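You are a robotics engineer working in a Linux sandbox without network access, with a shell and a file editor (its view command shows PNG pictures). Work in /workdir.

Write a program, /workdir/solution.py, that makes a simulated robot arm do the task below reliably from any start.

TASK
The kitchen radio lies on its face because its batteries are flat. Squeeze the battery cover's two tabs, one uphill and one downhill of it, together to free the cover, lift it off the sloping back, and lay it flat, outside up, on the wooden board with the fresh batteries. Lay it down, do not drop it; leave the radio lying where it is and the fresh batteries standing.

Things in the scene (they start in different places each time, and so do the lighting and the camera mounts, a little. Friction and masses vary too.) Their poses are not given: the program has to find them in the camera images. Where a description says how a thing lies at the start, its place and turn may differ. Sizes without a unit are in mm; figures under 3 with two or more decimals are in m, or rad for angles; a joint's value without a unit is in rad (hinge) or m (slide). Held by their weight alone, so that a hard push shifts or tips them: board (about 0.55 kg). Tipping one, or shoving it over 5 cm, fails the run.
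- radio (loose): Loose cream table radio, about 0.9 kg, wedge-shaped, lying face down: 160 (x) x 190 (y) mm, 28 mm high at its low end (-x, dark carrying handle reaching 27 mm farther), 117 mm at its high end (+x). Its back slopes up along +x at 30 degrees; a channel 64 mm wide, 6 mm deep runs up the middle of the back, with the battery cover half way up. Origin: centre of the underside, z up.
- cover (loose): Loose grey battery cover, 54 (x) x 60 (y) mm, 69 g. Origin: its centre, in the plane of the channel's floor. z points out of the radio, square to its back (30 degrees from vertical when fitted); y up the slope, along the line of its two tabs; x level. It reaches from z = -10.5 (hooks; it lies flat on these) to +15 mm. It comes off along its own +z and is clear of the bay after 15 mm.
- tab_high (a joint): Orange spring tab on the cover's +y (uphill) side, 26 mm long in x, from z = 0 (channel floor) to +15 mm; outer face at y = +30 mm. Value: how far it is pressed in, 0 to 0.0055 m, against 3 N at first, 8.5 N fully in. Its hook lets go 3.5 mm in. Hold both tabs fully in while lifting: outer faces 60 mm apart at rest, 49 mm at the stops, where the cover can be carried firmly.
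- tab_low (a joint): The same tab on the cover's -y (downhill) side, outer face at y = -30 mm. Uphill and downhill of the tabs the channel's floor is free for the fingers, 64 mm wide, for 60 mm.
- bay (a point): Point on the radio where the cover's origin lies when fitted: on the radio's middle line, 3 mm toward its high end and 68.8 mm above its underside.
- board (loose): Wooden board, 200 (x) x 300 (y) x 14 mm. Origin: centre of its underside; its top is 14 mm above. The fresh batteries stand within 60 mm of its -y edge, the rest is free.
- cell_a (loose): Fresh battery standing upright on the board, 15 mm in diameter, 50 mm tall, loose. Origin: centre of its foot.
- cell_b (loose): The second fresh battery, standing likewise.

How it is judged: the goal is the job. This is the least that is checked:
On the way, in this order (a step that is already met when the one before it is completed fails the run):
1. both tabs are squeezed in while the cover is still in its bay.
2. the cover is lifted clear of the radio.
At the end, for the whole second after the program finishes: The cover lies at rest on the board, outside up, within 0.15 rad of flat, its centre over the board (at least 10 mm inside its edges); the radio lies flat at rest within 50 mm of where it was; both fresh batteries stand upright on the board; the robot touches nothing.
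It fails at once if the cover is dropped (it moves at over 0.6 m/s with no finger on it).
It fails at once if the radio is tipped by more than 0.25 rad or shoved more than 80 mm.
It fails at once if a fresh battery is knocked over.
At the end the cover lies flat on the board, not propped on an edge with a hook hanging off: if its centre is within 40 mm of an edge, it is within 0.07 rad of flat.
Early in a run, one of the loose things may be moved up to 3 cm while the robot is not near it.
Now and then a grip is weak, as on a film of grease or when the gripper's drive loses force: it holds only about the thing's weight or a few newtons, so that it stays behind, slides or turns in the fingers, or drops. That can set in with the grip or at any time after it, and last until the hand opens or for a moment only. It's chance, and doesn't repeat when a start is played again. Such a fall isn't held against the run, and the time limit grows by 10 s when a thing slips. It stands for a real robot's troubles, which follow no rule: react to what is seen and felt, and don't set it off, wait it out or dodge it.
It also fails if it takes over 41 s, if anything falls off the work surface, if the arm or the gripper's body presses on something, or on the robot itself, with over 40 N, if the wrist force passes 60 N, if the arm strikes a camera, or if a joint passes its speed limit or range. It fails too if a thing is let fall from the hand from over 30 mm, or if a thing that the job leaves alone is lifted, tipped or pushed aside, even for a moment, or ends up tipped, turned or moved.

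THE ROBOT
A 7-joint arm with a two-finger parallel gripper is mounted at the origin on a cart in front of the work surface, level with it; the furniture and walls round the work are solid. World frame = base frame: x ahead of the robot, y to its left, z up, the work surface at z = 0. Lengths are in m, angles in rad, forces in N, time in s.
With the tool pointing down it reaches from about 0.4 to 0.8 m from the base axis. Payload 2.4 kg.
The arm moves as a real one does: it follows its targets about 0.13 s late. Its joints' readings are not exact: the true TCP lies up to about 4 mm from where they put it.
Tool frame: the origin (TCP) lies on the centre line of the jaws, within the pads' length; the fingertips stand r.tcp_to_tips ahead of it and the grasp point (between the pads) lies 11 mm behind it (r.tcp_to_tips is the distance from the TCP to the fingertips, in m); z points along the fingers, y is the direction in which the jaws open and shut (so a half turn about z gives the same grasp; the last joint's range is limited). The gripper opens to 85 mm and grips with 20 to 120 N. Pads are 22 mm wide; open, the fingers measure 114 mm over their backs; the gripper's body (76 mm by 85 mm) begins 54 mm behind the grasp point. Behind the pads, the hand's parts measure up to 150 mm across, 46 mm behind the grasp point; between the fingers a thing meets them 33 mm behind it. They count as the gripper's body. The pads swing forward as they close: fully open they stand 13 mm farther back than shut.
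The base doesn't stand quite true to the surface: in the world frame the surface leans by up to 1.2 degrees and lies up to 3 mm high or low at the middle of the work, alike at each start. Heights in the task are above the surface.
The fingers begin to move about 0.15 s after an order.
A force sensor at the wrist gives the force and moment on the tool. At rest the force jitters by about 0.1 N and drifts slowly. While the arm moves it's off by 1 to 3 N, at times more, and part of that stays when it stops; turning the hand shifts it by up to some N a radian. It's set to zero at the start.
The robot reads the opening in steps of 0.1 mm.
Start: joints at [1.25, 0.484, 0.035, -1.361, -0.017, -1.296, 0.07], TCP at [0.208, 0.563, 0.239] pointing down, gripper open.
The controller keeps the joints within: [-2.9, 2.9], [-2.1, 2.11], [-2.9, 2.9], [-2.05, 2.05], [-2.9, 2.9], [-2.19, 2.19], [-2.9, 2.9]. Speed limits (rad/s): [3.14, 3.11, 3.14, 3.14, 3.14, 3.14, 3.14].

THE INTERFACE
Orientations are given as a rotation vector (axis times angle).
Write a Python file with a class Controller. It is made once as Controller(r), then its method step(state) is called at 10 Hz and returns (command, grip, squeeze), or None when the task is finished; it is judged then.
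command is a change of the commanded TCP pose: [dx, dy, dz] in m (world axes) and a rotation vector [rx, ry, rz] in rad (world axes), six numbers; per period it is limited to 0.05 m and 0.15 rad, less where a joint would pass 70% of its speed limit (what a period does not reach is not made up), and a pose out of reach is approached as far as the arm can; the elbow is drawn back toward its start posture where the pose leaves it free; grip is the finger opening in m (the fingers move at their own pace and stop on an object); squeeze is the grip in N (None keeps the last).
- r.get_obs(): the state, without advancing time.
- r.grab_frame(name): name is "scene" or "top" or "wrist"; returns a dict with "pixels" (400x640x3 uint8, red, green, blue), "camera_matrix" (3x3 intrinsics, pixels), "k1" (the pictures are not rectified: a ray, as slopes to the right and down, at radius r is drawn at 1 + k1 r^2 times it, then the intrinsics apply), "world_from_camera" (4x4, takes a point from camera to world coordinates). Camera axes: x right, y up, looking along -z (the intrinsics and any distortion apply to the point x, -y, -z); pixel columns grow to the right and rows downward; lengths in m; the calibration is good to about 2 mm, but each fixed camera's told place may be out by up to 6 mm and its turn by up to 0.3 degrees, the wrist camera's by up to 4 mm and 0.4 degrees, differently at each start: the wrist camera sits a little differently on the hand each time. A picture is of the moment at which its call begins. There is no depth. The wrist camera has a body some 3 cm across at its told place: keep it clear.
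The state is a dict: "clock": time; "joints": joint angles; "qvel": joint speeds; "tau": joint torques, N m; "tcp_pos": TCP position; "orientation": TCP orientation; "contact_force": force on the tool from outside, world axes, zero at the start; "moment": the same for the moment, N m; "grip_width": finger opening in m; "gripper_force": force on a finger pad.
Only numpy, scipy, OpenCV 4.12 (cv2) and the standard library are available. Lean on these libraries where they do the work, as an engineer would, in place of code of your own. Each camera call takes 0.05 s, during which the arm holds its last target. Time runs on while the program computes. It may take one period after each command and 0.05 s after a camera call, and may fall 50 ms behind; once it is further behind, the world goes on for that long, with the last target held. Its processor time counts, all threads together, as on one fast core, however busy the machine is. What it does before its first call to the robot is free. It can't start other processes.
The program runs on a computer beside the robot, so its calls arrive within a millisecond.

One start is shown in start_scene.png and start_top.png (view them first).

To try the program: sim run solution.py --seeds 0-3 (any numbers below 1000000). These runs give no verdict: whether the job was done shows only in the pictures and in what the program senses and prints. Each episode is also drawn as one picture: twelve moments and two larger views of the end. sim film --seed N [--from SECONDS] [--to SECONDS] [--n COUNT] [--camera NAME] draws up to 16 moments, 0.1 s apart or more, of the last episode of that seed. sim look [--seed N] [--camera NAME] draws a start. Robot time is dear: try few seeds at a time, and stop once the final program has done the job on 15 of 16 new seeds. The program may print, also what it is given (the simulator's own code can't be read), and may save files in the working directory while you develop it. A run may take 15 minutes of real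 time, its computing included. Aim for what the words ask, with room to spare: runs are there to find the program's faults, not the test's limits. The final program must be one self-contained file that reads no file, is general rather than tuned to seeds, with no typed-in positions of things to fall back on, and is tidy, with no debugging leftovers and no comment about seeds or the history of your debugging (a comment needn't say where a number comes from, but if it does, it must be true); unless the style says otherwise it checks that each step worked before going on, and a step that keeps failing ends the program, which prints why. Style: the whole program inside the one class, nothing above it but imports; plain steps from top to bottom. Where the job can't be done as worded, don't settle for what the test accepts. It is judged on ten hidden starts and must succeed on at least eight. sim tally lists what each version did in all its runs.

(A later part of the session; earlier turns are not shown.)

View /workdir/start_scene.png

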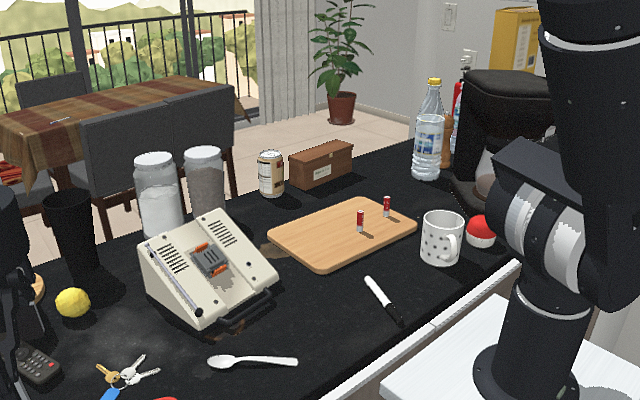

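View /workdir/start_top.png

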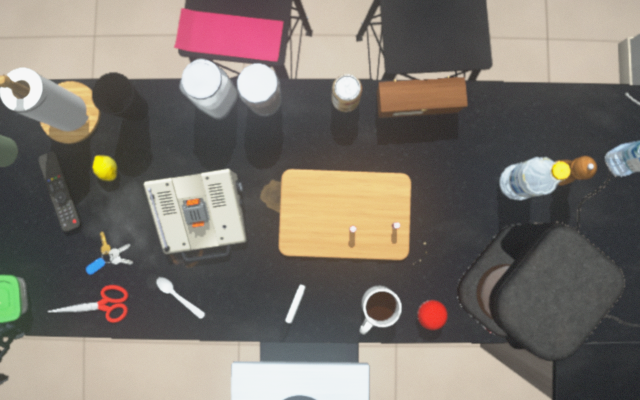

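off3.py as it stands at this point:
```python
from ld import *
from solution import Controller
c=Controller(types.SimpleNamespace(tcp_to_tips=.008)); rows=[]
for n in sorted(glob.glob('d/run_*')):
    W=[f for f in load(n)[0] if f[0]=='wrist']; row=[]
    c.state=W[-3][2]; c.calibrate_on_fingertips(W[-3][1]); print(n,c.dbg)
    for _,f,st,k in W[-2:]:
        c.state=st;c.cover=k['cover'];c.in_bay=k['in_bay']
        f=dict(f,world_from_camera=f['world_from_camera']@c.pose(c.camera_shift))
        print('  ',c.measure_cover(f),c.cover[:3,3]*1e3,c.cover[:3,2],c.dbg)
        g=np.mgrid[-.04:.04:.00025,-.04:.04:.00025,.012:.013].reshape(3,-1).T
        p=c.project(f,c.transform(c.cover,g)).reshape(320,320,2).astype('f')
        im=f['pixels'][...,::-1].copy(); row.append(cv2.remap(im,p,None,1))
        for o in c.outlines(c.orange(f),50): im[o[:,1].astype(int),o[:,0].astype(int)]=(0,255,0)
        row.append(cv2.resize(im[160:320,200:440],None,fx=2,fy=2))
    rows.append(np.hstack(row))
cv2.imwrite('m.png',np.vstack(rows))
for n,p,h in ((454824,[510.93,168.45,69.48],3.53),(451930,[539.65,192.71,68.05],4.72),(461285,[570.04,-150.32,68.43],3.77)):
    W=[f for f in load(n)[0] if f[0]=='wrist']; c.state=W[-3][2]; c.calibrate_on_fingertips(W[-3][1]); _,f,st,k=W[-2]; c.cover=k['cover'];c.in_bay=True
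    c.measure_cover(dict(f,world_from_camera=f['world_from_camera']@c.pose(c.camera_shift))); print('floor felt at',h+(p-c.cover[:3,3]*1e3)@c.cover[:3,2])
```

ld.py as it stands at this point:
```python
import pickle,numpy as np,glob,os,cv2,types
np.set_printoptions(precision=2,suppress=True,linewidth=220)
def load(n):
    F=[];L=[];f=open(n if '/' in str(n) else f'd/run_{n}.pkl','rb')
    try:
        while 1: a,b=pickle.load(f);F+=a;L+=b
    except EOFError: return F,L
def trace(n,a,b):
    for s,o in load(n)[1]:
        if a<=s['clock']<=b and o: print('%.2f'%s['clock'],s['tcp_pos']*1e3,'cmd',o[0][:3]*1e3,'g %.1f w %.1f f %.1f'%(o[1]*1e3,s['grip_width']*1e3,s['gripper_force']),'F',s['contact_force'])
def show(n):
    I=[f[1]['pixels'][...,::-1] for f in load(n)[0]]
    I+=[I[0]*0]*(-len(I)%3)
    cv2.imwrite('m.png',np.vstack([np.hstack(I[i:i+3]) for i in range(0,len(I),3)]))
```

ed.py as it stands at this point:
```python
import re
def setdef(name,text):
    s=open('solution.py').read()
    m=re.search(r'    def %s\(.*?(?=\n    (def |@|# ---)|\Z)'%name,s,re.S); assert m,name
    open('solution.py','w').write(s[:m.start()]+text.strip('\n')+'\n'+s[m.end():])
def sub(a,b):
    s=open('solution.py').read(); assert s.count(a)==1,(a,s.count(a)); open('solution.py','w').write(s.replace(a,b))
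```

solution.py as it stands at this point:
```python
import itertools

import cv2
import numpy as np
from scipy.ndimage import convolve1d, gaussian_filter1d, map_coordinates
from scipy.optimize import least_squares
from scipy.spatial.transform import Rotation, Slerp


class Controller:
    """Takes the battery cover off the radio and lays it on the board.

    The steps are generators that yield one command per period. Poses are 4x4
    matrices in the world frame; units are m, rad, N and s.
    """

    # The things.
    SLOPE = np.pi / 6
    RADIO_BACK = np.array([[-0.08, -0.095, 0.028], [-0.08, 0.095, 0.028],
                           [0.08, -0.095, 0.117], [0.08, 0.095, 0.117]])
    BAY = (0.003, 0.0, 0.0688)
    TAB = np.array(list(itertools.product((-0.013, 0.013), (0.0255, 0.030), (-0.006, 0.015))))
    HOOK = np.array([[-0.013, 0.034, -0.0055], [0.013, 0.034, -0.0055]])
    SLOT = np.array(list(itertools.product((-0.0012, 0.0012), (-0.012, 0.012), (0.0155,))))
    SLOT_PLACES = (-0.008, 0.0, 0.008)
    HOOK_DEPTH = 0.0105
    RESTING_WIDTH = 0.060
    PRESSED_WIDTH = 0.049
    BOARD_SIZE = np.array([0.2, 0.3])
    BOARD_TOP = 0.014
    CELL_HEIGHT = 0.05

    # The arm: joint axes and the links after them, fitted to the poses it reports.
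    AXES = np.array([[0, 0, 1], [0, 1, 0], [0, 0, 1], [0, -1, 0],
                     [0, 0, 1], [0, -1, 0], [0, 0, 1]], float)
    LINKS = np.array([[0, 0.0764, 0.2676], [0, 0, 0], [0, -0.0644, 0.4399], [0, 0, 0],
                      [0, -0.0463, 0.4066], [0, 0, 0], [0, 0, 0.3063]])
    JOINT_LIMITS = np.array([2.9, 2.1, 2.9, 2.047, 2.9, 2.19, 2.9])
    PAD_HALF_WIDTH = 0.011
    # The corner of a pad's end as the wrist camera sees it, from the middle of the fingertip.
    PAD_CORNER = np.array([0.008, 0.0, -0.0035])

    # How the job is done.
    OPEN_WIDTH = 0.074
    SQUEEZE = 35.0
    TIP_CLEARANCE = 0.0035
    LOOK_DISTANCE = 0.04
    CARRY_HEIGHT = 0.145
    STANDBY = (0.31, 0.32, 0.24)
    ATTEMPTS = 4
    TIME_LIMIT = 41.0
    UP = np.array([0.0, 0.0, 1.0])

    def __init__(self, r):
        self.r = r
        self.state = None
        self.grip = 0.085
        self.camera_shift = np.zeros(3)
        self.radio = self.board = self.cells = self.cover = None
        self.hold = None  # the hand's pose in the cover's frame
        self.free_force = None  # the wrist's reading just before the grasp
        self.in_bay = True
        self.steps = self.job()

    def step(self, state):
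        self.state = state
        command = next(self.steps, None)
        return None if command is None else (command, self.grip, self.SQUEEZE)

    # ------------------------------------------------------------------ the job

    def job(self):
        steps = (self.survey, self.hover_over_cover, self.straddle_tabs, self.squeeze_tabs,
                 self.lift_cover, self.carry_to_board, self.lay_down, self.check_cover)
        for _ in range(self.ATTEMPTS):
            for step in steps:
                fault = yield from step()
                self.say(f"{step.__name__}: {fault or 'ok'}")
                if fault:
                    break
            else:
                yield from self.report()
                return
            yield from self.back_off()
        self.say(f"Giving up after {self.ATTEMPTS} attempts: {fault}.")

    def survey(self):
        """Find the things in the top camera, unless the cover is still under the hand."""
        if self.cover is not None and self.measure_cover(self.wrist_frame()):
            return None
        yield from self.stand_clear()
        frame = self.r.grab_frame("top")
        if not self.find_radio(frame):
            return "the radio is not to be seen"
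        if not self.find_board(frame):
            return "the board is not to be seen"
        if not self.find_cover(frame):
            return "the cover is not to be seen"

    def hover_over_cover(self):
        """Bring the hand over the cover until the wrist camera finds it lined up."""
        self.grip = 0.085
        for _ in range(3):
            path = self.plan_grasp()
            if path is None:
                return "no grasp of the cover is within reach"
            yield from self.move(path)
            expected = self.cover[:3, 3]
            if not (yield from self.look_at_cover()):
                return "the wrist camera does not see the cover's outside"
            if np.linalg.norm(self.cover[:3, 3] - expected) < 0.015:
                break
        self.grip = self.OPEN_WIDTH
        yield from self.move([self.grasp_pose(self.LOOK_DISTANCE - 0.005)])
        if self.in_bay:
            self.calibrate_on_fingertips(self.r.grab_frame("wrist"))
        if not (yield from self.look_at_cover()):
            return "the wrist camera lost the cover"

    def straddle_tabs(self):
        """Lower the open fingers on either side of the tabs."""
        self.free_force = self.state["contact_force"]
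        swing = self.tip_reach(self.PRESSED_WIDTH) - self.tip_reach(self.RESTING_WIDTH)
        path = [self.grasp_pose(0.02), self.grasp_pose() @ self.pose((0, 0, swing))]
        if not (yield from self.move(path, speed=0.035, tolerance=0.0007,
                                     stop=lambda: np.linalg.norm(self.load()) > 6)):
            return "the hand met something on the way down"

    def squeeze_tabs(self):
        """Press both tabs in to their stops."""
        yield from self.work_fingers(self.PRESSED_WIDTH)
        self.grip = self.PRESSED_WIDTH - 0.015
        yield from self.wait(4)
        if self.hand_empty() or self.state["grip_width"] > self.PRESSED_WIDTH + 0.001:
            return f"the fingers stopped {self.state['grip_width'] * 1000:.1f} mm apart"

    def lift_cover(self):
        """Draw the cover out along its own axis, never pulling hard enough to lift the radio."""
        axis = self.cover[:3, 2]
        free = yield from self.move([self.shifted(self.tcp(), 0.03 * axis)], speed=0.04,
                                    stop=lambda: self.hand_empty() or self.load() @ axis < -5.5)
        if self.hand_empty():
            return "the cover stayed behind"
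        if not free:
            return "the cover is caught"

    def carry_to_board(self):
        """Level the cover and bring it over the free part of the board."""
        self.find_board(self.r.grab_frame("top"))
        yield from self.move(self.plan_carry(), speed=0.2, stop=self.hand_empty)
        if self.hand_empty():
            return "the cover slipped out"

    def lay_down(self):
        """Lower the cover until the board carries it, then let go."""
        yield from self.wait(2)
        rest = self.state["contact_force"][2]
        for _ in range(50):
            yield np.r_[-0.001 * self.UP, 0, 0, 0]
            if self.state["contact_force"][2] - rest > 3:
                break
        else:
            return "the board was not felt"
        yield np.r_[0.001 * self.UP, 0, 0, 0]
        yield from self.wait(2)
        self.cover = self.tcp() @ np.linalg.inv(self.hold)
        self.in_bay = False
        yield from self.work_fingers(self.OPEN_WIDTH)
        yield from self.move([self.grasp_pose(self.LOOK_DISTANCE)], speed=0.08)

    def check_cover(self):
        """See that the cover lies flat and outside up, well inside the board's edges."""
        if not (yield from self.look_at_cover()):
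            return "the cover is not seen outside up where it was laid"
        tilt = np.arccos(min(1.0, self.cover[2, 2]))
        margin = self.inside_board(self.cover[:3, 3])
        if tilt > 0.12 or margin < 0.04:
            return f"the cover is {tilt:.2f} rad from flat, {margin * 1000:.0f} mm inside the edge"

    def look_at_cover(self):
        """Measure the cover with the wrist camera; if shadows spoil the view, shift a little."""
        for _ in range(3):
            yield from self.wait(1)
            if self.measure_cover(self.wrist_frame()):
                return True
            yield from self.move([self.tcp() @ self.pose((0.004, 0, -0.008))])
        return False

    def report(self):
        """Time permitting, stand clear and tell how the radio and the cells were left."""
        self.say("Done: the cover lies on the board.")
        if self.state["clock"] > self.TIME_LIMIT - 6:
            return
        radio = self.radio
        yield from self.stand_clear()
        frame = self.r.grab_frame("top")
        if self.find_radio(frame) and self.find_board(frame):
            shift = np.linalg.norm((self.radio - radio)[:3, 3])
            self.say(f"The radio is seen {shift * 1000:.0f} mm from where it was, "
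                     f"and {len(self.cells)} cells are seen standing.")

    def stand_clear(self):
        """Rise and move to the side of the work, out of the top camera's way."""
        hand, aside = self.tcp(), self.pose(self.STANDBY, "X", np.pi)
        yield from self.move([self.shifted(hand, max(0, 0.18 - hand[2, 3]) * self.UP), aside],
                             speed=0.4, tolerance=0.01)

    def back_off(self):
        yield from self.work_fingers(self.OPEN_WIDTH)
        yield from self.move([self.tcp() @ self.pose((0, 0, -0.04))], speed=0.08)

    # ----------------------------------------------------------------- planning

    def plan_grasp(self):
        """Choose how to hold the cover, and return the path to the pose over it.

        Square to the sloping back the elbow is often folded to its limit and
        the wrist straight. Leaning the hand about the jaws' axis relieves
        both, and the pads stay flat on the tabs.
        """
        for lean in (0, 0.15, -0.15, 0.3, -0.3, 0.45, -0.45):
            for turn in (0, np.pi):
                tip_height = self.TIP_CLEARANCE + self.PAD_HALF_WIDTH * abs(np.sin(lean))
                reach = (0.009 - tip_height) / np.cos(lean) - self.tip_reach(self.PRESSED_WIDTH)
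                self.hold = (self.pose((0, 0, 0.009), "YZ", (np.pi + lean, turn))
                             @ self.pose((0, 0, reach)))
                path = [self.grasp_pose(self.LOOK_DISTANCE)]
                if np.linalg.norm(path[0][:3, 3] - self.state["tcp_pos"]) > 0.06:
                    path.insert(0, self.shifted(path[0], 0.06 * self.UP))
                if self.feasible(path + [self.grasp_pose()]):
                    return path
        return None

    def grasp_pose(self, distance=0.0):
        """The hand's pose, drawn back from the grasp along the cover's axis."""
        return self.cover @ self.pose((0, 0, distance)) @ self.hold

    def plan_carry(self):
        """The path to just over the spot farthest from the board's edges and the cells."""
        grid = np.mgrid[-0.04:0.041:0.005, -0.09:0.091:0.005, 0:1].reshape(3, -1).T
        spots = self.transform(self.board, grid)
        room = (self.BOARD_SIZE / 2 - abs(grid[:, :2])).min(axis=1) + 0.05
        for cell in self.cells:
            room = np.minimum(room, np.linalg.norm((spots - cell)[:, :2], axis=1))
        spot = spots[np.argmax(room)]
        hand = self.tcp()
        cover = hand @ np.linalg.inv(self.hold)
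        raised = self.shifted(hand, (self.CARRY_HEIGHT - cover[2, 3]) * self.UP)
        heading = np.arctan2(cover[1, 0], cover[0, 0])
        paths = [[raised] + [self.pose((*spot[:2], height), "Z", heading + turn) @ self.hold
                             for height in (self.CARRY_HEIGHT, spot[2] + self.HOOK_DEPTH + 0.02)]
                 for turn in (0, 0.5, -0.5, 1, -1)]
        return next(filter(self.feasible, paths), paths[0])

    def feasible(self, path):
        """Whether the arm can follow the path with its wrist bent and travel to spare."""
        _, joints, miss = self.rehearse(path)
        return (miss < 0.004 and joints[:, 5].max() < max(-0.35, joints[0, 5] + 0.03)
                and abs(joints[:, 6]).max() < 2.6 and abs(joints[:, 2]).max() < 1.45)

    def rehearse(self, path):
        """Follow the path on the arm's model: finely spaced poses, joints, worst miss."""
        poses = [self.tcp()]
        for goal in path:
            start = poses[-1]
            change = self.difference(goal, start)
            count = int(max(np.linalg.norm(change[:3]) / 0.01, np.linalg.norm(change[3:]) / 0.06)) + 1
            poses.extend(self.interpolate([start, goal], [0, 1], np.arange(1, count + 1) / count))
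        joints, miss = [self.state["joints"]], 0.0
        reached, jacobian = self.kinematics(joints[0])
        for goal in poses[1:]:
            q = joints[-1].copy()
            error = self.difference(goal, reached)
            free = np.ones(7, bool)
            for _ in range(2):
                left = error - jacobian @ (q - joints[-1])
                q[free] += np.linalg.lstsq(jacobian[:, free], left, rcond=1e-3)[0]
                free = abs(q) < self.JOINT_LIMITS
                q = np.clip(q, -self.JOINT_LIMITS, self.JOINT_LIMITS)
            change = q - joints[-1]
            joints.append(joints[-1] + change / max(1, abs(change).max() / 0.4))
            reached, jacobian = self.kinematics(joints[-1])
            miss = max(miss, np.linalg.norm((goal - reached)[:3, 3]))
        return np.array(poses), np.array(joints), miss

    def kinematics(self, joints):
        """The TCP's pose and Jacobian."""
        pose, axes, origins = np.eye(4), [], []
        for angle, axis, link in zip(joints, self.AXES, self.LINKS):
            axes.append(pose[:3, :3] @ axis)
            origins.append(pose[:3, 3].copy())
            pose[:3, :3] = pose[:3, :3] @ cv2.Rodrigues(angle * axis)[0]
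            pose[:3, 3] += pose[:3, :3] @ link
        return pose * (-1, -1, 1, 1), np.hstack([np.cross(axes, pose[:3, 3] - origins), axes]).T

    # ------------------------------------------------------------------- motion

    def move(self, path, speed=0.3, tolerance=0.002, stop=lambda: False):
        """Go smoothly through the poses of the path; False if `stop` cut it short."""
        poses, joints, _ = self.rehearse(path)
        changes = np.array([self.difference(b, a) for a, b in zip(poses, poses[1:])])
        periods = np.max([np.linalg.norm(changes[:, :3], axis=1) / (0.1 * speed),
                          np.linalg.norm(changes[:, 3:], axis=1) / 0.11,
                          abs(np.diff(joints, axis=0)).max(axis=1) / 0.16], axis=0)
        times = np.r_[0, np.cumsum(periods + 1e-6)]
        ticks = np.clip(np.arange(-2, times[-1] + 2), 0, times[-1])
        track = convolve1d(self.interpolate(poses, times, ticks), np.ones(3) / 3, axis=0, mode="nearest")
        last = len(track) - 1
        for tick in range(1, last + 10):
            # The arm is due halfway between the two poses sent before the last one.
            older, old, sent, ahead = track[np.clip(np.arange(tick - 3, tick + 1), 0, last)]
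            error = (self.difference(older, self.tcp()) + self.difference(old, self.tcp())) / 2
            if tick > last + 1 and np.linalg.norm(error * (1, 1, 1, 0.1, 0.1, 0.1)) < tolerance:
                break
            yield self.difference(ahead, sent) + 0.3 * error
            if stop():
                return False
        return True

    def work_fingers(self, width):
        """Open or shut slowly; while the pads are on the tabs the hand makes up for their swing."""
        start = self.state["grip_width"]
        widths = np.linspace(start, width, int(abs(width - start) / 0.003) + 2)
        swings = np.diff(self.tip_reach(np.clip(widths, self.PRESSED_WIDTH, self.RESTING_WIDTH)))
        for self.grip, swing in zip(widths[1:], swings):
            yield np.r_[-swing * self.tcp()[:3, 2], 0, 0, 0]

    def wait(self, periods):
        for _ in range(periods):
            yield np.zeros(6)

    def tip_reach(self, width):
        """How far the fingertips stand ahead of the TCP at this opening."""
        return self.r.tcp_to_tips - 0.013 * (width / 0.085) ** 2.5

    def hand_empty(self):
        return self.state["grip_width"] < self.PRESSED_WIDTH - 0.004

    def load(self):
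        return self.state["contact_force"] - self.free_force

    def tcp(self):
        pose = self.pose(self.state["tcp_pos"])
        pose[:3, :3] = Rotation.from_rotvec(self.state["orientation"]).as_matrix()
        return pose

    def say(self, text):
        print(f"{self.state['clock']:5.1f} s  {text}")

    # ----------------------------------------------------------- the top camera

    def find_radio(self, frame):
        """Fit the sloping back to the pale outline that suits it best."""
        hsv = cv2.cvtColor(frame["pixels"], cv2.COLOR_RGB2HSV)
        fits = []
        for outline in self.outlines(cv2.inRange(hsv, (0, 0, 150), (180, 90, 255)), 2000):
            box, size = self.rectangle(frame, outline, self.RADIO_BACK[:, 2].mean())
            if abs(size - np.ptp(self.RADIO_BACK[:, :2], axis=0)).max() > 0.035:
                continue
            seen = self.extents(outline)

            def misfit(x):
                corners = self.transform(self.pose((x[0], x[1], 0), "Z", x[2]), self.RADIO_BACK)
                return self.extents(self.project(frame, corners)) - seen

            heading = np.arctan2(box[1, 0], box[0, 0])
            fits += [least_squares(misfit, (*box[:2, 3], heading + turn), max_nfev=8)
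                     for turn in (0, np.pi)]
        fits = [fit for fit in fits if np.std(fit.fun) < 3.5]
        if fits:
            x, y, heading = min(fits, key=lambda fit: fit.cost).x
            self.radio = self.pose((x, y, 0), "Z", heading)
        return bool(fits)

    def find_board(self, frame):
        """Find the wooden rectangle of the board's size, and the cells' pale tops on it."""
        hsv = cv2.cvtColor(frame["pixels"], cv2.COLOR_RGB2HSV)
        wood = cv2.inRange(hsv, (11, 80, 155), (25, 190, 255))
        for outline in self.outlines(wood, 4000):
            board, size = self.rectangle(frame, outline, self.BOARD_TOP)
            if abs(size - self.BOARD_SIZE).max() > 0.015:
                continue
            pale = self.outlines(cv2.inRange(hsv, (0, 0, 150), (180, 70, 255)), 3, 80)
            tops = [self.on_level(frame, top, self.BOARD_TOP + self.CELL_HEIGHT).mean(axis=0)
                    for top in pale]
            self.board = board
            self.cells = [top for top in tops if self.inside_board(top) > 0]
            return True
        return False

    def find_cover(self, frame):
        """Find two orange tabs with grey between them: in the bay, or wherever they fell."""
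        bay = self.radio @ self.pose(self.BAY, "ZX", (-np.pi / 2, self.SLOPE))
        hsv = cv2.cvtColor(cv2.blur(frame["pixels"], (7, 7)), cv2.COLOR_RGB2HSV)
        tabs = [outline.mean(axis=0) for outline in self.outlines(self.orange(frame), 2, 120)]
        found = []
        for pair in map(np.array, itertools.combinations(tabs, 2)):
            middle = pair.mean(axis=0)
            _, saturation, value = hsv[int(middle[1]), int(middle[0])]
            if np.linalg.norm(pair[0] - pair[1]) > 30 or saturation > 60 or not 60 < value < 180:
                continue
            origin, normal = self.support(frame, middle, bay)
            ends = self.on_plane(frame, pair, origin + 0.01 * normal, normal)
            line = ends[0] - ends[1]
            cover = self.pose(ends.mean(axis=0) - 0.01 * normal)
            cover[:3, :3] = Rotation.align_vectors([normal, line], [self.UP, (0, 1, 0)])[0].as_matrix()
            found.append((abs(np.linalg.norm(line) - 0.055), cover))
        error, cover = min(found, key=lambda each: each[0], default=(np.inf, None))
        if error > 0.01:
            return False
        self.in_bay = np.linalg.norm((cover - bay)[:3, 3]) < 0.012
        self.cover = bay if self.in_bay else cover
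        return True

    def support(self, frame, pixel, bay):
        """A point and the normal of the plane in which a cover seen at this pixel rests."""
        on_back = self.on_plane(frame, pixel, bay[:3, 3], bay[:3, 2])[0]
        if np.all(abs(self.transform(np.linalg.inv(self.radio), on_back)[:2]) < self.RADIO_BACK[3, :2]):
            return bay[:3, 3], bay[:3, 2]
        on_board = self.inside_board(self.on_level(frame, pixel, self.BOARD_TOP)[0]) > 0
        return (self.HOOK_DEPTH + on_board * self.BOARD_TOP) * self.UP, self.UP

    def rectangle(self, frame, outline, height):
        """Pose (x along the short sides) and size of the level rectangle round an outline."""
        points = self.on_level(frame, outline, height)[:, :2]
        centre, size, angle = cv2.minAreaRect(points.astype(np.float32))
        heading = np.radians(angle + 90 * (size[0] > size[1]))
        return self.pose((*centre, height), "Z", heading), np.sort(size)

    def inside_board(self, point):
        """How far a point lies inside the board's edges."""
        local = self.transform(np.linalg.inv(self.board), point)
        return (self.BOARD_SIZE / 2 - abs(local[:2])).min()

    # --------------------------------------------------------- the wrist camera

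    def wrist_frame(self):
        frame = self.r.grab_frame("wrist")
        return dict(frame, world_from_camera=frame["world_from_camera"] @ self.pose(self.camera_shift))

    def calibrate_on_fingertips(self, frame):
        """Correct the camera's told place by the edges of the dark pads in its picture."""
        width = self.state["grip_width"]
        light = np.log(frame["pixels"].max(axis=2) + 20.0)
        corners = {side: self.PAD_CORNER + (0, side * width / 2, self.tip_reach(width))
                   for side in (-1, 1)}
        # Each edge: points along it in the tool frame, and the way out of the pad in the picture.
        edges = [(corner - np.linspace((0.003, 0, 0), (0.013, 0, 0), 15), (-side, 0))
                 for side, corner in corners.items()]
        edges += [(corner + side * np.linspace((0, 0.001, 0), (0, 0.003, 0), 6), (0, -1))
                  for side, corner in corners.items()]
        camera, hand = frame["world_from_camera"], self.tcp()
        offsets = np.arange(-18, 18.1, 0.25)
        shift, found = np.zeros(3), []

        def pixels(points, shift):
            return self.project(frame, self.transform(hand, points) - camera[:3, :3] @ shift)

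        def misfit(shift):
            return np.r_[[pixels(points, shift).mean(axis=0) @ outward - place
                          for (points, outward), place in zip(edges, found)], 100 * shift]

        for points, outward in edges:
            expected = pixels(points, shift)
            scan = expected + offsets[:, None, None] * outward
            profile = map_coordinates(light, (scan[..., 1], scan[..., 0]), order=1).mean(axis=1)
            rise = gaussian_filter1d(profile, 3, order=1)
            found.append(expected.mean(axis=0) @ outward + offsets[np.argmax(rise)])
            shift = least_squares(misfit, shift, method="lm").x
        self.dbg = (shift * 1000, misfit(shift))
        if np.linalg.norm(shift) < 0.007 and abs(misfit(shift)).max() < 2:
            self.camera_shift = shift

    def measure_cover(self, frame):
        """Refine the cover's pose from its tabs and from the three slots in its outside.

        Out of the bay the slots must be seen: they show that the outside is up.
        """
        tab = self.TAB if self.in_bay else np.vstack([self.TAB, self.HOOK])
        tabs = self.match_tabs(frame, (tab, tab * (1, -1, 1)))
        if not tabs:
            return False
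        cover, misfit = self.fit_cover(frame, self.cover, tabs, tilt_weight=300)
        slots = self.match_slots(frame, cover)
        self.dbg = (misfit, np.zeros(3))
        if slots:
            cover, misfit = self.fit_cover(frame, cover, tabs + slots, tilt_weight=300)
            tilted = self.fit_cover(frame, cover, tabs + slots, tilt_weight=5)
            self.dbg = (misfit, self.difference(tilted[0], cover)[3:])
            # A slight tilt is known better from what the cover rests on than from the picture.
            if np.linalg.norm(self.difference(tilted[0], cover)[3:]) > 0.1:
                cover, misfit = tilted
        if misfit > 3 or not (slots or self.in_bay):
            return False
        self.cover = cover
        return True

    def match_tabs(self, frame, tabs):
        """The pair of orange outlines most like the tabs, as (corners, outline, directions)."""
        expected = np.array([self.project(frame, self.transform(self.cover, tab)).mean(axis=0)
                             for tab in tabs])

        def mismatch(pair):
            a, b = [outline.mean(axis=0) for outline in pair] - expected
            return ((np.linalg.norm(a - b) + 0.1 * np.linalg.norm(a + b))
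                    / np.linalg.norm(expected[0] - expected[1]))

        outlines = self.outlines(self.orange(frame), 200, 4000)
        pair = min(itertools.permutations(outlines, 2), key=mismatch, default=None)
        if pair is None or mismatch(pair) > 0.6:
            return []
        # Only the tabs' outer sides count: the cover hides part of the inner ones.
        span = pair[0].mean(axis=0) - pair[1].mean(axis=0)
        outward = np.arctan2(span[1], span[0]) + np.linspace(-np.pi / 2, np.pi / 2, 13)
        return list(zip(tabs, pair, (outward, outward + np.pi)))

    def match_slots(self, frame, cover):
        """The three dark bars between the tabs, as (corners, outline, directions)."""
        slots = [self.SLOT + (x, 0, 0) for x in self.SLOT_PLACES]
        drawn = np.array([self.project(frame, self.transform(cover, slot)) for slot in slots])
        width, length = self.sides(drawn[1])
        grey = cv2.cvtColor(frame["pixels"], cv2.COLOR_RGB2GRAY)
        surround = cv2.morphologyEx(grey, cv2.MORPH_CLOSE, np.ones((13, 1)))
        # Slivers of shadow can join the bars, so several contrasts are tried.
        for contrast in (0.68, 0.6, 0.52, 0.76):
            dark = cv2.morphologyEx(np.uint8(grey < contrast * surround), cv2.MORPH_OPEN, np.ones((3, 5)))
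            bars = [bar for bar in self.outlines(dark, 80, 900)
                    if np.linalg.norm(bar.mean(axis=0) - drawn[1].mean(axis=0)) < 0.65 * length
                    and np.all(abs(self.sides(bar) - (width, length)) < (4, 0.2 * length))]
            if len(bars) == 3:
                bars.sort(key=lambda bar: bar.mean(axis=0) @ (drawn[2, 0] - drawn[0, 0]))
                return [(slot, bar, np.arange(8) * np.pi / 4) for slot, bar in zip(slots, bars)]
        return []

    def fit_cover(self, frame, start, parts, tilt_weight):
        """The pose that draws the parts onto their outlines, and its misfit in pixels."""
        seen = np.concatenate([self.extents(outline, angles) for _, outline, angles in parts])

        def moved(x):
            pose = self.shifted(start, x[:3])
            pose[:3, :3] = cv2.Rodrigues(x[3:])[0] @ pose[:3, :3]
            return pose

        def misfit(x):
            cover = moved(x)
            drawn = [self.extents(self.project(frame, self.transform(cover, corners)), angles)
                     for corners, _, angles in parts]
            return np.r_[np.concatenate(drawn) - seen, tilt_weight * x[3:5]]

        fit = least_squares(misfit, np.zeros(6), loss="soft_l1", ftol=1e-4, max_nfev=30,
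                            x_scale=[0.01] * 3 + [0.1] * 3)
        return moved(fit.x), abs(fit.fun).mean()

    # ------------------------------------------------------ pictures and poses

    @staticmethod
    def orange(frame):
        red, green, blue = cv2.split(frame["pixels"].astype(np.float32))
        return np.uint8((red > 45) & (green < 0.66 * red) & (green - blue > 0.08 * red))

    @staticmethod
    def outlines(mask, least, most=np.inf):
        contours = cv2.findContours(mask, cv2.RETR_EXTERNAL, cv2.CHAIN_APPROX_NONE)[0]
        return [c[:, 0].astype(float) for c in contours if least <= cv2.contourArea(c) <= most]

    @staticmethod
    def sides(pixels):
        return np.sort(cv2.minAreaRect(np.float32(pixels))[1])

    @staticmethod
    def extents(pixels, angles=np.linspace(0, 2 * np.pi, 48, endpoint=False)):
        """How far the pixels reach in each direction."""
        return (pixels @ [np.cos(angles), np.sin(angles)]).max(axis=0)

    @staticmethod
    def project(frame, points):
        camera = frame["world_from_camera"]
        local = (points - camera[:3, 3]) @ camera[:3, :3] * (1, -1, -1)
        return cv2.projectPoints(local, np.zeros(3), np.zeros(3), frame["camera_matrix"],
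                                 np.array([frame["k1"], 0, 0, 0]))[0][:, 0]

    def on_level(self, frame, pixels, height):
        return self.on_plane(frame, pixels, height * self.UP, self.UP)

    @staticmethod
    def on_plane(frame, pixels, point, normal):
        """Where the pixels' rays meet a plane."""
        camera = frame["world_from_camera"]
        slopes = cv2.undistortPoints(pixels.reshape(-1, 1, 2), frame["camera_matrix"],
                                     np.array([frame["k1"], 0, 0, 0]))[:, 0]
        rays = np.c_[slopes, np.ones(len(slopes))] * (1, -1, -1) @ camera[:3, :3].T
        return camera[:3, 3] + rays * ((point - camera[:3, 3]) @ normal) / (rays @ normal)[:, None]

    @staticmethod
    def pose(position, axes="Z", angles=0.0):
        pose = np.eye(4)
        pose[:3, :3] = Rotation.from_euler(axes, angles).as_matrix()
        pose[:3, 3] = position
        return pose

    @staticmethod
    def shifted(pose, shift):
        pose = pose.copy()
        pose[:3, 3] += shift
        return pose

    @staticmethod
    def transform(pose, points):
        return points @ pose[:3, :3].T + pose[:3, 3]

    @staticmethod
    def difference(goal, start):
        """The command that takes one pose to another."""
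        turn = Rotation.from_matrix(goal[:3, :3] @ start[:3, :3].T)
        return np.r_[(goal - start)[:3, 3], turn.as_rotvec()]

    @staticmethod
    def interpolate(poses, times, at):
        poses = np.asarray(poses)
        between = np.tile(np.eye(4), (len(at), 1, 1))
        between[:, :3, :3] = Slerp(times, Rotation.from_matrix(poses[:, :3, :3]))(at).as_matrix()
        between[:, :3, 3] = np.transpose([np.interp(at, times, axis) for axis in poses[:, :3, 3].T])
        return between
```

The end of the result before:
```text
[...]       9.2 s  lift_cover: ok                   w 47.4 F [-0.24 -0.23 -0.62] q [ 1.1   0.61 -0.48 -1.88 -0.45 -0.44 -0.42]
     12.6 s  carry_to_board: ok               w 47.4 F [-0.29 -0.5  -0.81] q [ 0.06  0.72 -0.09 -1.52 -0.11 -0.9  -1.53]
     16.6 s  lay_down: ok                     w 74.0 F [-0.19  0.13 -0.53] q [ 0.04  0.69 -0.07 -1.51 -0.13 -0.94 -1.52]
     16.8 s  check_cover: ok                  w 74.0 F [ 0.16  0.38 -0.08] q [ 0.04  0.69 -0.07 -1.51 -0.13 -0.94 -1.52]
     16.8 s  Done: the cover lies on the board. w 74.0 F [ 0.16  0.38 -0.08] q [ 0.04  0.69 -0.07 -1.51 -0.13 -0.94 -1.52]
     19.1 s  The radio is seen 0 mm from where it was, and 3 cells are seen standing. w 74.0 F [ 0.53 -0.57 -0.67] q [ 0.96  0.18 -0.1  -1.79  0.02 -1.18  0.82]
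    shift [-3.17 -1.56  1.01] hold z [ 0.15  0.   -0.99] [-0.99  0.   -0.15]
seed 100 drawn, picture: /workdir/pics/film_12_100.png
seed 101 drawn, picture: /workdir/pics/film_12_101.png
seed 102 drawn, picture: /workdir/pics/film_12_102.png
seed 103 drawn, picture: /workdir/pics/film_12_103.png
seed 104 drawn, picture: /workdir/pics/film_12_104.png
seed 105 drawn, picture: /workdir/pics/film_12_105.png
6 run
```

```bash
cd /workdir; python3 off3.py | grep -A2 -E "441900|479265|459125|453344|448601|459895"; python3 -c "
from ld import *
for n in (441900,453344,479265,459125,448601,459895):
    L=load(n)[1]; print(n,[(round(s['clock'],1),round(float(np.linalg.norm(s['contact_force'])))) for s,o in L if np.linalg.norm(s['contact_force'])>4.5])
trace(459125,7.4,8.8);trace(459125,14.8,16.4)
a=load(479265)[0];b=load(441900)[0]
print([f[0] for f in b])
I=[f[1]['pixels'][...,::-1] for f in (a[2],b[5],b[-1],load(459125)[0][-1])]
cv2.imwrite('m.png',cv2.resize(np.vstack([np.hstack(I[:2]),np.hstack(I[2:])]),None,fx=1.4,fy=1.4))"
```

View /workdir/m.png

```text
d/run_441900.pkl (array([0.53, 1.37, 1.86]), array([-0.01, -0.01, -0.5 ,  0.5 ,  0.05,  0.14,  0.19]))
   False [503.45 -84.08  26.51] [0. 0. 1.] (np.float64(0.7965613711397787), array([0., 0., 0.]))
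   True [502.78 -85.12  24.26] [-0.  0.  1.] (np.float64(0.7611319949883593), array([-0.  , -0.01,  0.  ]))
d/run_448601.pkl (array([1.3 , 0.92, 1.34]), array([-0.01, -0.01,  0.13, -0.13,  0.13,  0.09,  0.13]))
   True [569.89 236.12  72.28] [-0.49  0.11  0.86] (np.float64(0.4619410636750892), array([-0.  , -0.02, -0.01]))
   True [ 556.44 -119.35   23.57] [-0.  0.  1.] (np.float64(0.7304717290291307), array([ 0.01, -0.02, -0.  ]))
--
d/run_453344.pkl (array([0.04, 0.88, 0.48]), array([-0.  , -0.  ,  0.5 , -0.5 ,  0.  ,  0.09,  0.05]))
   True [ 517.18 -135.71   70.86] [-0.5  -0.02  0.86] (np.float64(0.5686404358181316), array([-0.02, -0.02, -0.01]))
   True [606.99 246.26  26.65] [-0. -0.  1.] (np.float64(0.6933902925160453), array([ 0.02, -0.02, -0.01]))
--
d/run_459125.pkl (array([-1.53,  0.36,  2.16]), array([-0.02, -0.01, -0.12,  0.13, -0.15,  0.04,  0.22]))
   True [ 562.62 -198.64   67.98] [-0.48 -0.13  0.87] (np.float64(1.3245303205258383), array([0.06, 0.01, 0.03]))
   True [489.62 186.49  24.88] [-0. -0.  1.] (np.float64(0.7048032999921291), array([ 0.03, -0.01, -0.01]))
d/run_459895.pkl (array([-3.17, -1.56,  1.01]), array([-0.01, -0.  ,  0.87, -0.88, -0.32, -0.16,  0.1 ]))
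   True [549.98 259.05  73.01] [-0.5  -0.01  0.86] (np.float64(0.6777127460233772), array([ 0.03, -0.02,  0.02]))
   True [607.   -84.75  25.66] [-0.  0.  1.] (np.float64(0.5694441392232515), array([-0.01, -0.  ,  0.  ]))
--
d/run_479265.pkl (array([ 0.76, -3.47,  5.59]), array([-0.03, -0.04, -0.01,  0.  ,  0.08, -0.35,  0.56]))
   True [506.16 222.78  73.11] [-0.5   0.05  0.86] (np.float64(0.7510528573825236), array([ 0.03, -0.02,  0.02]))
   True [533.06 -83.13  25.49] [-0.  0.  1.] (np.float64(1.1117338302925874), array([ 0., -0.,  0.]))
441900 [(7.2, 8), (7.3, 6), (7.4, 8), (7.5, 9), (7.6, 9), (7.7, 5), (7.8, 6), (7.9, 6), (14.2, 12), (14.3, 13), (14.4, 14), (14.6, 17), (14.7, 18)]
453344 [(7.6, 8), (14.9, 5), (15.1, 8), (15.2, 5), (15.2, 6), (15.3, 7), (15.4, 5)]
479265 [(7.2, 7), (7.3, 7), (7.5, 8), (7.5, 7), (7.7, 9), (7.8, 6), (7.8, 7), (8.0, 7), (14.1, 11), (14.2, 14), (14.3, 16), (14.4, 17), (14.5, 19)]
459125 [(7.6, 5), (7.7, 12), (7.8, 12), (7.9, 11), (8.0, 10), (8.1, 10), (8.2, 11), (8.3, 10), (8.4, 10), (8.5, 10), (8.6, 6), (15.4, 11), (15.6, 15), (15.7, 17), (15.8, 19), (15.8, 18), (15.9, 5)]
448601 [(7.8, 7), (7.9, 5), (8.0, 6), (8.1, 7), (8.2, 9), (8.4, 5), (8.5, 5), (15.2, 7), (15.2, 10), (15.3, 13), (15.4, 11), (15.6, 13)]
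459895 [(1.2, 5), (7.4, 6), (7.5, 7), (7.6, 7), (7.7, 7), (7.8, 8), (7.9, 6), (8.0, 6), (8.1, 6), (14.4, 5), (14.6, 7), (14.7, 9), (14.8, 10), (14.8, 11)]
7.40 [ 559.25 -199.33   73.23] cmd [-0. -0.  0.] g 62.9 w 68.6 f 0.0 F [ 0.1   0.14 -0.26]
7.50 [ 559.23 -199.32   73.31] cmd [-0. -0.  0.] g 60.1 w 65.8 f 0.0 F [ 0.01  0.02 -0.01]
7.60 [ 559.46 -199.26   73.56] cmd [-0.28 -0.08  0.51] g 57.3 w 63.1 f 1.9 F [-0.16  0.24  4.66]
7.70 [ 560.24 -199.09   74.54] cmd [-0.27 -0.07  0.49] g 54.6 w 60.3 f 6.1 F [-0.95  0.37 12.29]
7.80 [ 560.42 -199.18   75.35] cmd [-0.25 -0.07  0.46] g 51.8 w 57.7 f 8.7 F [ 0.24  1.51 12.26]
7.90 [ 560.17 -199.43   75.84] cmd [-0.23 -0.06  0.42] g 49.0 w 54.9 f 9.2 F [-1.17  1.55 10.42]
8.00 [ 559.57 -199.69   76.06] cmd [0. 0. 0.] g 34.0 w 52.1 f 9.7 F [-1.74  0.44 10.01]
8.10 [ 558.69 -199.97   75.98] cmd [0. 0. 0.] g 34.0 w 49.3 f 9.2 F [-4.21 -0.85  9.13]
8.20 [ 558.26 -200.31   76.13] cmd [0. 0. 0.] g 34.0 w 47.9 f 34.0 F [-4.06 -0.28 10.14]
8.30 [ 558.24 -200.32   76.16] cmd [0. 0. 0.] g 34.0 w 47.7 f 35.3 F [-4.35 -0.33  9.11]
8.40 [ 558.24 -200.32   76.17] cmd [0. 0. 0.] g 34.0 w 47.7 f 35.2 F [-4.19 -0.32  8.73]
8.50 [ 558.24 -200.32   76.16] cmd [-0.64 -0.18  1.16] g 34.0 w 47.7 f 35.2 F [-4.09 -0.3   8.83]
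8.60 [ 558.21 -200.33   76.21] cmd [-1.27 -0.35  2.3 ] g 34.0 w 47.7 f 34.8 F [-2.31 -0.43  5.94]
8.70 [ 557.75 -200.07   76.42] cmd [-1.87 -0.62  3.56] g 34.0 w 47.7 f 35.9 F [ 1.68 -0.04 -0.4 ]
8.80 [ 556.81 -200.07   78.03] cmd [-1.88 -0.7   3.6 ] g 34.0 w 47.7 f 36.0 F [ 2.15  0.83 -0.79]
14.85 [489.53 187.07  39.41] cmd [-0. -0. -1.] g 34.0 w 47.7 f 36.0 F [-0.35 -0.02 -0.94]
14.95 [489.54 187.07  38.42] cmd [-0. -0. -1.] g 34.0 w 47.7 f 36.0 F [ 0.18 -0.4  -1.1 ]
15.05 [489.54 187.08  37.42] cmd [-0. -0. -1.] g 34.0 w 47.7 f 36.0 F [ 0.11 -0.3  -1.17]
15.15 [489.53 187.08  36.42] cmd [-0. -0. -1.] g 34.0 w 47.7 f 36.0 F [-0.44 -0.26 -0.73]
15.25 [489.53 187.07  35.41] cmd [-0. -0. -1.] g 34.0 w 47.7 f 36.0 F [-0.8  -0.11 -0.69]
15.35 [489.55 187.06  34.43] cmd [-0. -0. -1.] g 34.0 w 47.7 f 36.2 F [-0.59 -0.32  0.8 ]
15.45 [489.88 187.02  34.2 ] cmd [0. 0. 1.] g 34.0 w 47.7 f 36.9 F [-2.16 -0.42 11.07]
15.55 [490.55 187.1   34.14] cmd [0. 0. 0.] g 34.0 w 47.7 f 37.3 F [-1.83 -0.05 15.11]
15.65 [490.66 187.11  34.11] cmd [0. 0. 0.] g 34.0 w 47.7 f 37.5 F [-1.77 -0.24 16.9 ]
15.75 [490.77 187.11  34.1 ] cmd [ 0.   -0.   -0.28] g 50.7 w 47.7 f 37.6 F [-1.58 -0.27 18.53]
15.85 [490.83 187.12  34.1 ] cmd [ 0.   -0.   -0.54] g 53.6 w 47.7 f 37.6 F [-2.21 -0.48 18.3 ]
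15.95 [490.71 187.2   33.69] cmd [ 0.   -0.   -0.58] g 56.5 w 50.5 f 7.5 F [ 0.05 -0.47  4.59]
16.05 [490.45 187.12  33.19] cmd [ 0.   -0.   -0.63] g 59.4 w 53.4 f 6.2 F [-0.15 -0.89  3.17]
16.15 [490.26 187.03  32.55] cmd [ 0.   -0.   -0.13] g 62.3 w 56.4 f 4.7 F [-0.63 -0.62  3.41]
16.25 [489.97 186.92  31.75] cmd [-0.  0.  0.] g 65.2 w 59.3 f 3.3 F [-0.4  -0.48  2.28]
16.35 [489.65 186.93  31.16] cmd [0. 0. 0.] g 68.2 w 62.2 f 0.0 F [ 0.08 -0.26  0.21]
['top', 'wrist', 'wrist', 'wrist', 'top', 'wrist', 'wrist', 'top']
```

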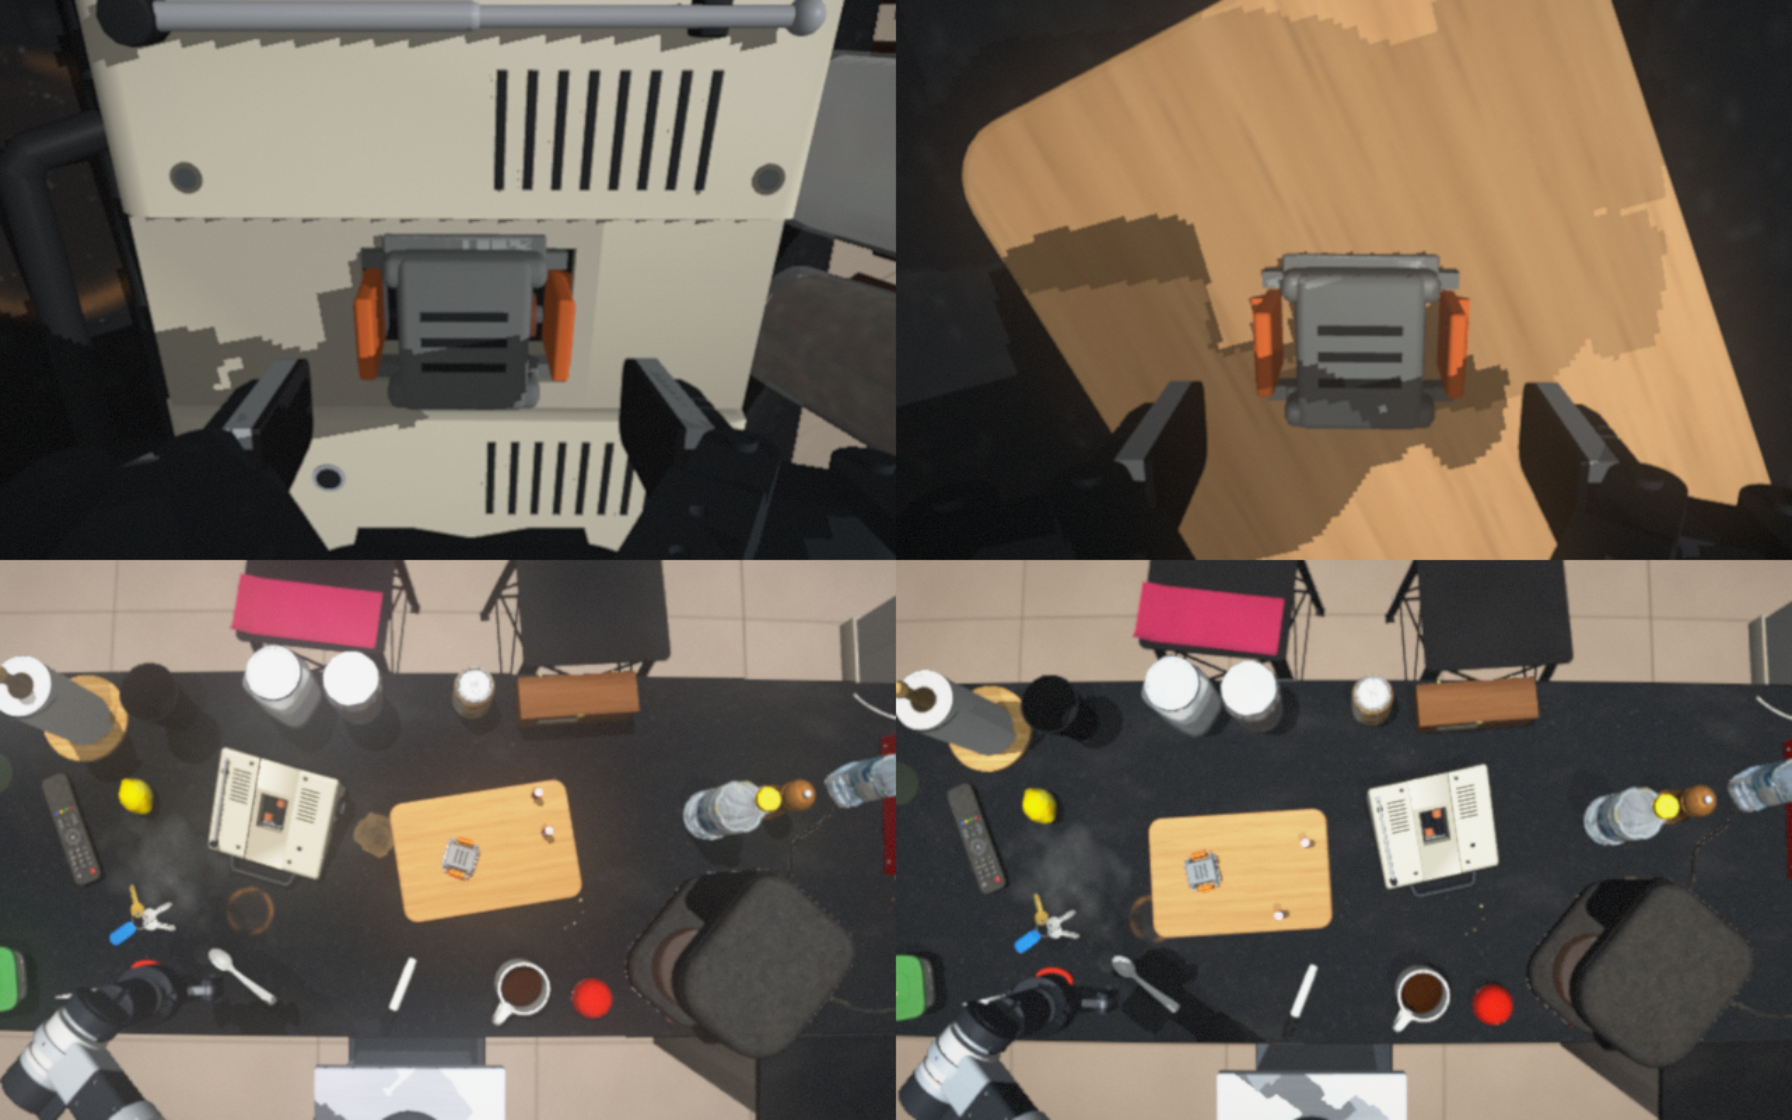

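```bash
cd /workdir; cat > e6.py <<'E'
from ed import *
setdef('job','''
    def job(self):
        steps = (self.survey, self.hover_over_cover, self.straddle_tabs, self.squeeze_tabs,
                 self.lift_cover, self.carry_to_board, self.lay_down, self.check_cover)
        for _ in range(self.ATTEMPTS):
            for step in steps:
                fault = yield from step()
                self.say(f"{step.__name__}: {fault or 'ok'}")
                if fault:
                    break
                # A cover that slipped out may already be seen to lie as it should.
                if step in (self.hover_over_cover, self.check_cover) and self.cover_in_place():
                    yield from self.report()
                    return
            yield from self.back_off()
            if self.time_left() < 11:
                break
        self.say(f"Giving up, out of attempts or time: {fault}.")
''')
setdef('check_cover','''
    def check_cover(self):
        """See that the cover lies flat and outside up, well inside the board's edges."""
        if not (yield from self.look_at_cover()):
            return "the cover is not seen outside up where it was laid"
        if not self.cover_in_place():
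            return "the cover is tilted or near the board's edge"
''')
sub('''    def load(self):''','''    def cover_in_place(self):
        return self.cover[2, 2] > np.cos(0.1) and self.inside_board(self.cover[:3, 3]) > 0.04

    def time_left(self):
        return self.TIME_LIMIT + self.SLIP_ALLOWANCE * self.slipped - self.state["clock"]

    def load(self):''')
sub("    TIME_LIMIT = 41.0\n","    TIME_LIMIT = 41.0\n    SLIP_ALLOWANCE = 10.0\n")
sub('self.state["clock"] > self.TIME_LIMIT - 6','self.time_left() < 6')
sub("        self.in_bay = True\n","        self.in_bay = True\n        self.slipped = False\n")
sub('            return "the cover stayed behind"','            self.slipped = True\n            return "the cover stayed behind"')
sub('            return "the cover slipped out"','            self.slipped = True\n            return "the cover slipped out"')
setdef('lay_down','''
    def lay_down(self):
        """Lower the cover until the board carries it, then let go."""
        yield from self.wait(2)
        self.free_force = self.state["contact_force"]
        for _ in range(45):
            yield np.r_[-0.001 * self.UP, 0, 0, 0]
            self.cover = self.tcp() @ np.linalg.inv(self.hold)
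            if self.hand_empty():
                self.slipped = True
                return "the cover slipped out"
            if self.load()[2] > 2.5:
                break
        else:
            return "the board was not felt"
        yield np.r_[0.0018 * self.UP, 0, 0, 0]  # takes back what the target ran ahead of the arm
        yield from self.wait(2)
        yield from self.work_fingers(self.OPEN_WIDTH)
        yield from self.move([self.grasp_pose(self.LOOK_DISTANCE)], speed=0.08)
''')
setdef('back_off','''
    def back_off(self):
        """Open the hand and draw it back to where its camera can see the cover."""
        yield from self.work_fingers(self.OPEN_WIDTH)
        height = self.transform(np.linalg.inv(self.cover), self.state["tcp_pos"])[2]
        rise = np.clip(self.LOOK_DISTANCE + 0.01 - height, 0, self.LOOK_DISTANCE)
        yield from self.move([self.shifted(self.tcp(), rise * self.cover[:3, 2])], speed=0.08)
''')
sub("            yield from self.back_off()\n","            if step != self.survey:\n                yield from self.back_off()\n")
setdef('carry_to_board','''
    def carry_to_board(self):
        """Level the cover and bring it over the free part of the board."""
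        self.in_bay = False
        frame = self.r.grab_frame("top")
        if self.find_board(frame):
            self.cells += self.find_cells(frame)  # the arm may hide one seen before
        yield from self.move(self.plan_carry(), speed=0.2, stop=self.hand_empty)
        if self.hand_empty():
            self.slipped = True
            return "the cover slipped out"
''')
setdef('find_board','''
    def find_board(self, frame):
        """Find the wooden rectangle of the board's size."""
        hsv = cv2.cvtColor(frame["pixels"], cv2.COLOR_RGB2HSV)
        for outline in self.outlines(cv2.inRange(hsv, (11, 80, 155), (25, 190, 255)), 4000):
            board, size = self.rectangle(frame, outline, self.BOARD_TOP)
            if abs(size - self.BOARD_SIZE).max() < 0.015:
                self.board = board
                return True
        return False

    def find_cells(self, frame):
        """The cells' pale tops over the board, leaving out glints on the cover."""
        hsv = cv2.cvtColor(frame["pixels"], cv2.COLOR_RGB2HSV)
        tops = [self.on_level(frame, outline, self.BOARD_TOP + self.CELL_HEIGHT).mean(axis=0)
                for outline in self.outlines(cv2.inRange(hsv, (0, 0, 150), (180, 70, 255)), 3, 80)]
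        return [top for top in tops if self.inside_board(top) > 0
                and np.linalg.norm(top[:2] - self.cover[:2, 3]) > 0.04]
''')
sub('''            return "the cover is not to be seen"
''','''            return "the cover is not to be seen"
        self.cells = self.find_cells(frame)
        if not self.cells:
            return "the fresh cells are not to be seen"
''')
sub('''        self.free_force = self.state["contact_force"]
        swing =''','''        cells = self.transform(np.linalg.inv(self.cover), np.array(self.cells))
        if np.all(abs(cells[:, :2]) < (0.03, 0.075), axis=1).any():
            return "a fresh cell stands in the fingers' way"
        self.free_force = self.state["contact_force"]
        swing =''')
sub("self.free_force = None  # the wrist's reading just before the grasp","self.free_force = np.zeros(3)  # the wrist's reading while nothing is touched")
setdef('work_fingers','''
    def work_fingers(self, width):
        """Open or shut slowly, making up for the pads' swing on the tabs and yielding to pressure."""
        start = max(self.state["grip_width"], self.PRESSED_WIDTH)
        widths = np.linspace(start, width, int(abs(width - start) / 0.003) + 2)
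        swings = np.diff(self.tip_reach(np.minimum(widths, self.RESTING_WIDTH)))
        for self.grip, swing in zip(widths[1:], swings):
            back = -self.tcp()[:3, 2]
            relief = np.clip(0.00005 * (self.load() @ back - 4), 0, 0.0003)
            yield np.r_[(swing + relief) * back, 0, 0, 0]
''')
sub("np.linalg.norm(shift) < 0.007","np.linalg.norm(shift) < 0.009")
sub("np.ones((3, 5))","np.ones((3, 13))")
sub('''            cover, misfit = self.fit_cover(frame, cover, tabs + slots, tilt_weight=300)
            tilted = self.fit_cover(frame, cover, tabs + slots, tilt_weight=5)
''','''            # How much of the tabs' feet shows, upward in the picture, depends on the light.
            parts = slots + [(corners, outline, angles[np.sin(angles) > -0.15])
                             for corners, outline, angles in tabs]
            cover, misfit = self.fit_cover(frame, cover, parts, tilt_weight=300)
            tilted = self.fit_cover(frame, cover, parts, tilt_weight=5)
''')
E
python3 e6.py; python3 off3.py | sed 's/np.float64//g;s/array//g' | grep -v run_
cat > off5.py <<'E'
from ld import *
from solution import Controller
c=Controller(types.SimpleNamespace(tcp_to_tips=.008))
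for n in sorted(glob.glob('d/run_*')):
    o=[]
    for nm,f,st,k in load(n)[0]:
        if nm=='top': o.append((int(c.find_radio(f)),int(c.find_board(f)),int(c.find_cover(f)),int(c.in_bay),len(c.find_cells(f)))); d=k['cover'] is not None and (c.cover-k['cover'])[:3,3]*1e3
    print(n,o,d)
E
python3 off5.py
```

```text
   False [503.45 -84.08  26.51] [0. 0. 1.] ((0.7965613711397787), ([0., 0., 0.]))
   True [502.84 -84.81  24.78] [-0.  0.  1.] ((0.6418340378620917), ([ 0.03, -0.02,  0.  ]))
   True [570.   236.25  72.02] [-0.49  0.11  0.86] ((0.4395535426313847), ([-0.03, -0.  , -0.02]))
   True [ 556.3  -119.87   24.61] [-0.  0.  1.] ((0.5679225437723849), ([-0.02, -0.01, -0.01]))
   True [538.72 188.52  69.88] [-0.5  -0.06  0.87] ((0.5147252739062685), ([ 0.04, -0.  ,  0.02]))
   True [ 479.86 -103.24   23.99] [-0. -0.  1.] ((0.5198595283946352), ([ 0.03, -0.01,  0.01]))
   True [ 517.56 -135.02   69.83] [-0.5  -0.03  0.86] ((0.33918945399763445), ([-0.01, -0.01, -0.01]))
   True [607.02 245.65  27.81] [-0. -0.  1.] ((0.45944842775370676), ([-0.03, -0.02, -0.01]))
   True [509.2  171.94  71.92] [-0.5   0.04  0.86] ((0.49646321256190395), ([-0.03, -0.01, -0.02]))
   True [ 526.22 -100.26   25.72] [-0. -0.  1.] ((0.4303549310960168), ([-0.03, -0.01, -0.01]))
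   True [ 562.23 -199.7    69.23] [-0.49 -0.12  0.87] ((0.5149267142640405), ([-0.03, -0.04, -0.04]))
   True [489.79 185.79  26.22] [-0. -0.  1.] ((0.5332981318462651), ([ 0.01, -0.03, -0.01]))
   True [550.74 257.93  71.6 ] [-0.5  -0.01  0.86] ((0.4101313558004037), ([ 0.04, -0.01,  0.02]))
   True [606.94 -84.29  26.37] [-0.  0.  1.] ((0.4256497763281636), ([ 0.04, -0.  ,  0.  ]))
   True [ 568.9  -146.14   70.4 ] [-0.5   0.05  0.87] ((0.44712552635898223), ([-0.02, -0.01, -0.02]))
   True [496.23 295.94  28.11] [-0. -0.  1.] ((0.36557817666211145), ([-0.02, -0.01, -0.01]))
   True [ 500.18 -134.77   70.8 ] [-0.49  0.07  0.87] ((0.5059213079818992), ([0., 0., 0.]))
   True [502.12 244.17  26.64] [-0. -0.  1.] ((0.4715322025112448), ([-0.01, -0.02, -0.01]))
   True [506.95 221.21  71.38] [-0.5   0.06  0.86] ((0.43647080327183596), ([ 0.03, -0.01,  0.02]))
   True [533.04 -82.94  25.73] [-0.  0.  1.] ((1.1731574106721798), ([ 0.03, -0.  , -0.  ]))
floor felt at 0.4206428344013027
floor felt at 2.4135870783062443
floor felt at 1.2728545661137138
d/run_441900.pkl [(1, 1, 1, 1, 2), (1, 1, 0, 1, 2), (1, 1, 1, 0, 2)] [-5.3  -4.33  0.24]
d/run_448601.pkl [(1, 1, 1, 1, 2), (1, 1, 1, 0, 2), (1, 1, 1, 0, 2)] [-11.19  -3.11   0.93]
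d/run_451930.pkl [(1, 1, 1, 1, 2), (1, 1, 1, 0, 2)] [-15.74   1.72  -7.8 ]
d/run_453344.pkl [(1, 1, 1, 1, 2), (1, 1, 0, 1, 2), (1, 1, 1, 0, 2)] [-1.06 -7.   -2.15]
d/run_454824.pkl [(1, 1, 1, 1, 2), (1, 1, 1, 0, 2)] [-17.05   8.69  -7.01]
d/run_459125.pkl [(1, 1, 1, 1, 2), (1, 1, 0, 1, 2), (1, 1, 1, 0, 2)] [ 0.16  2.86 -0.38]
d/run_459895.pkl [(1, 1, 1, 1, 2), (1, 1, 1, 0, 2), (1, 1, 0, 0, 3)] [-57.59 354.76  35.65]
d/run_461285.pkl [(1, 1, 1, 1, 2), (1, 1, 1, 1, 2)] [2.29 0.17 0.37]
d/run_473258.pkl [(1, 1, 1, 1, 2), (1, 1, 0, 1, 2)] [1.   5.01 1.43]
d/run_479265.pkl [(1, 1, 1, 1, 2), (1, 1, 0, 1, 2), (1, 1, 1, 0, 2)] [ 3.57  6.39 -0.99]
```

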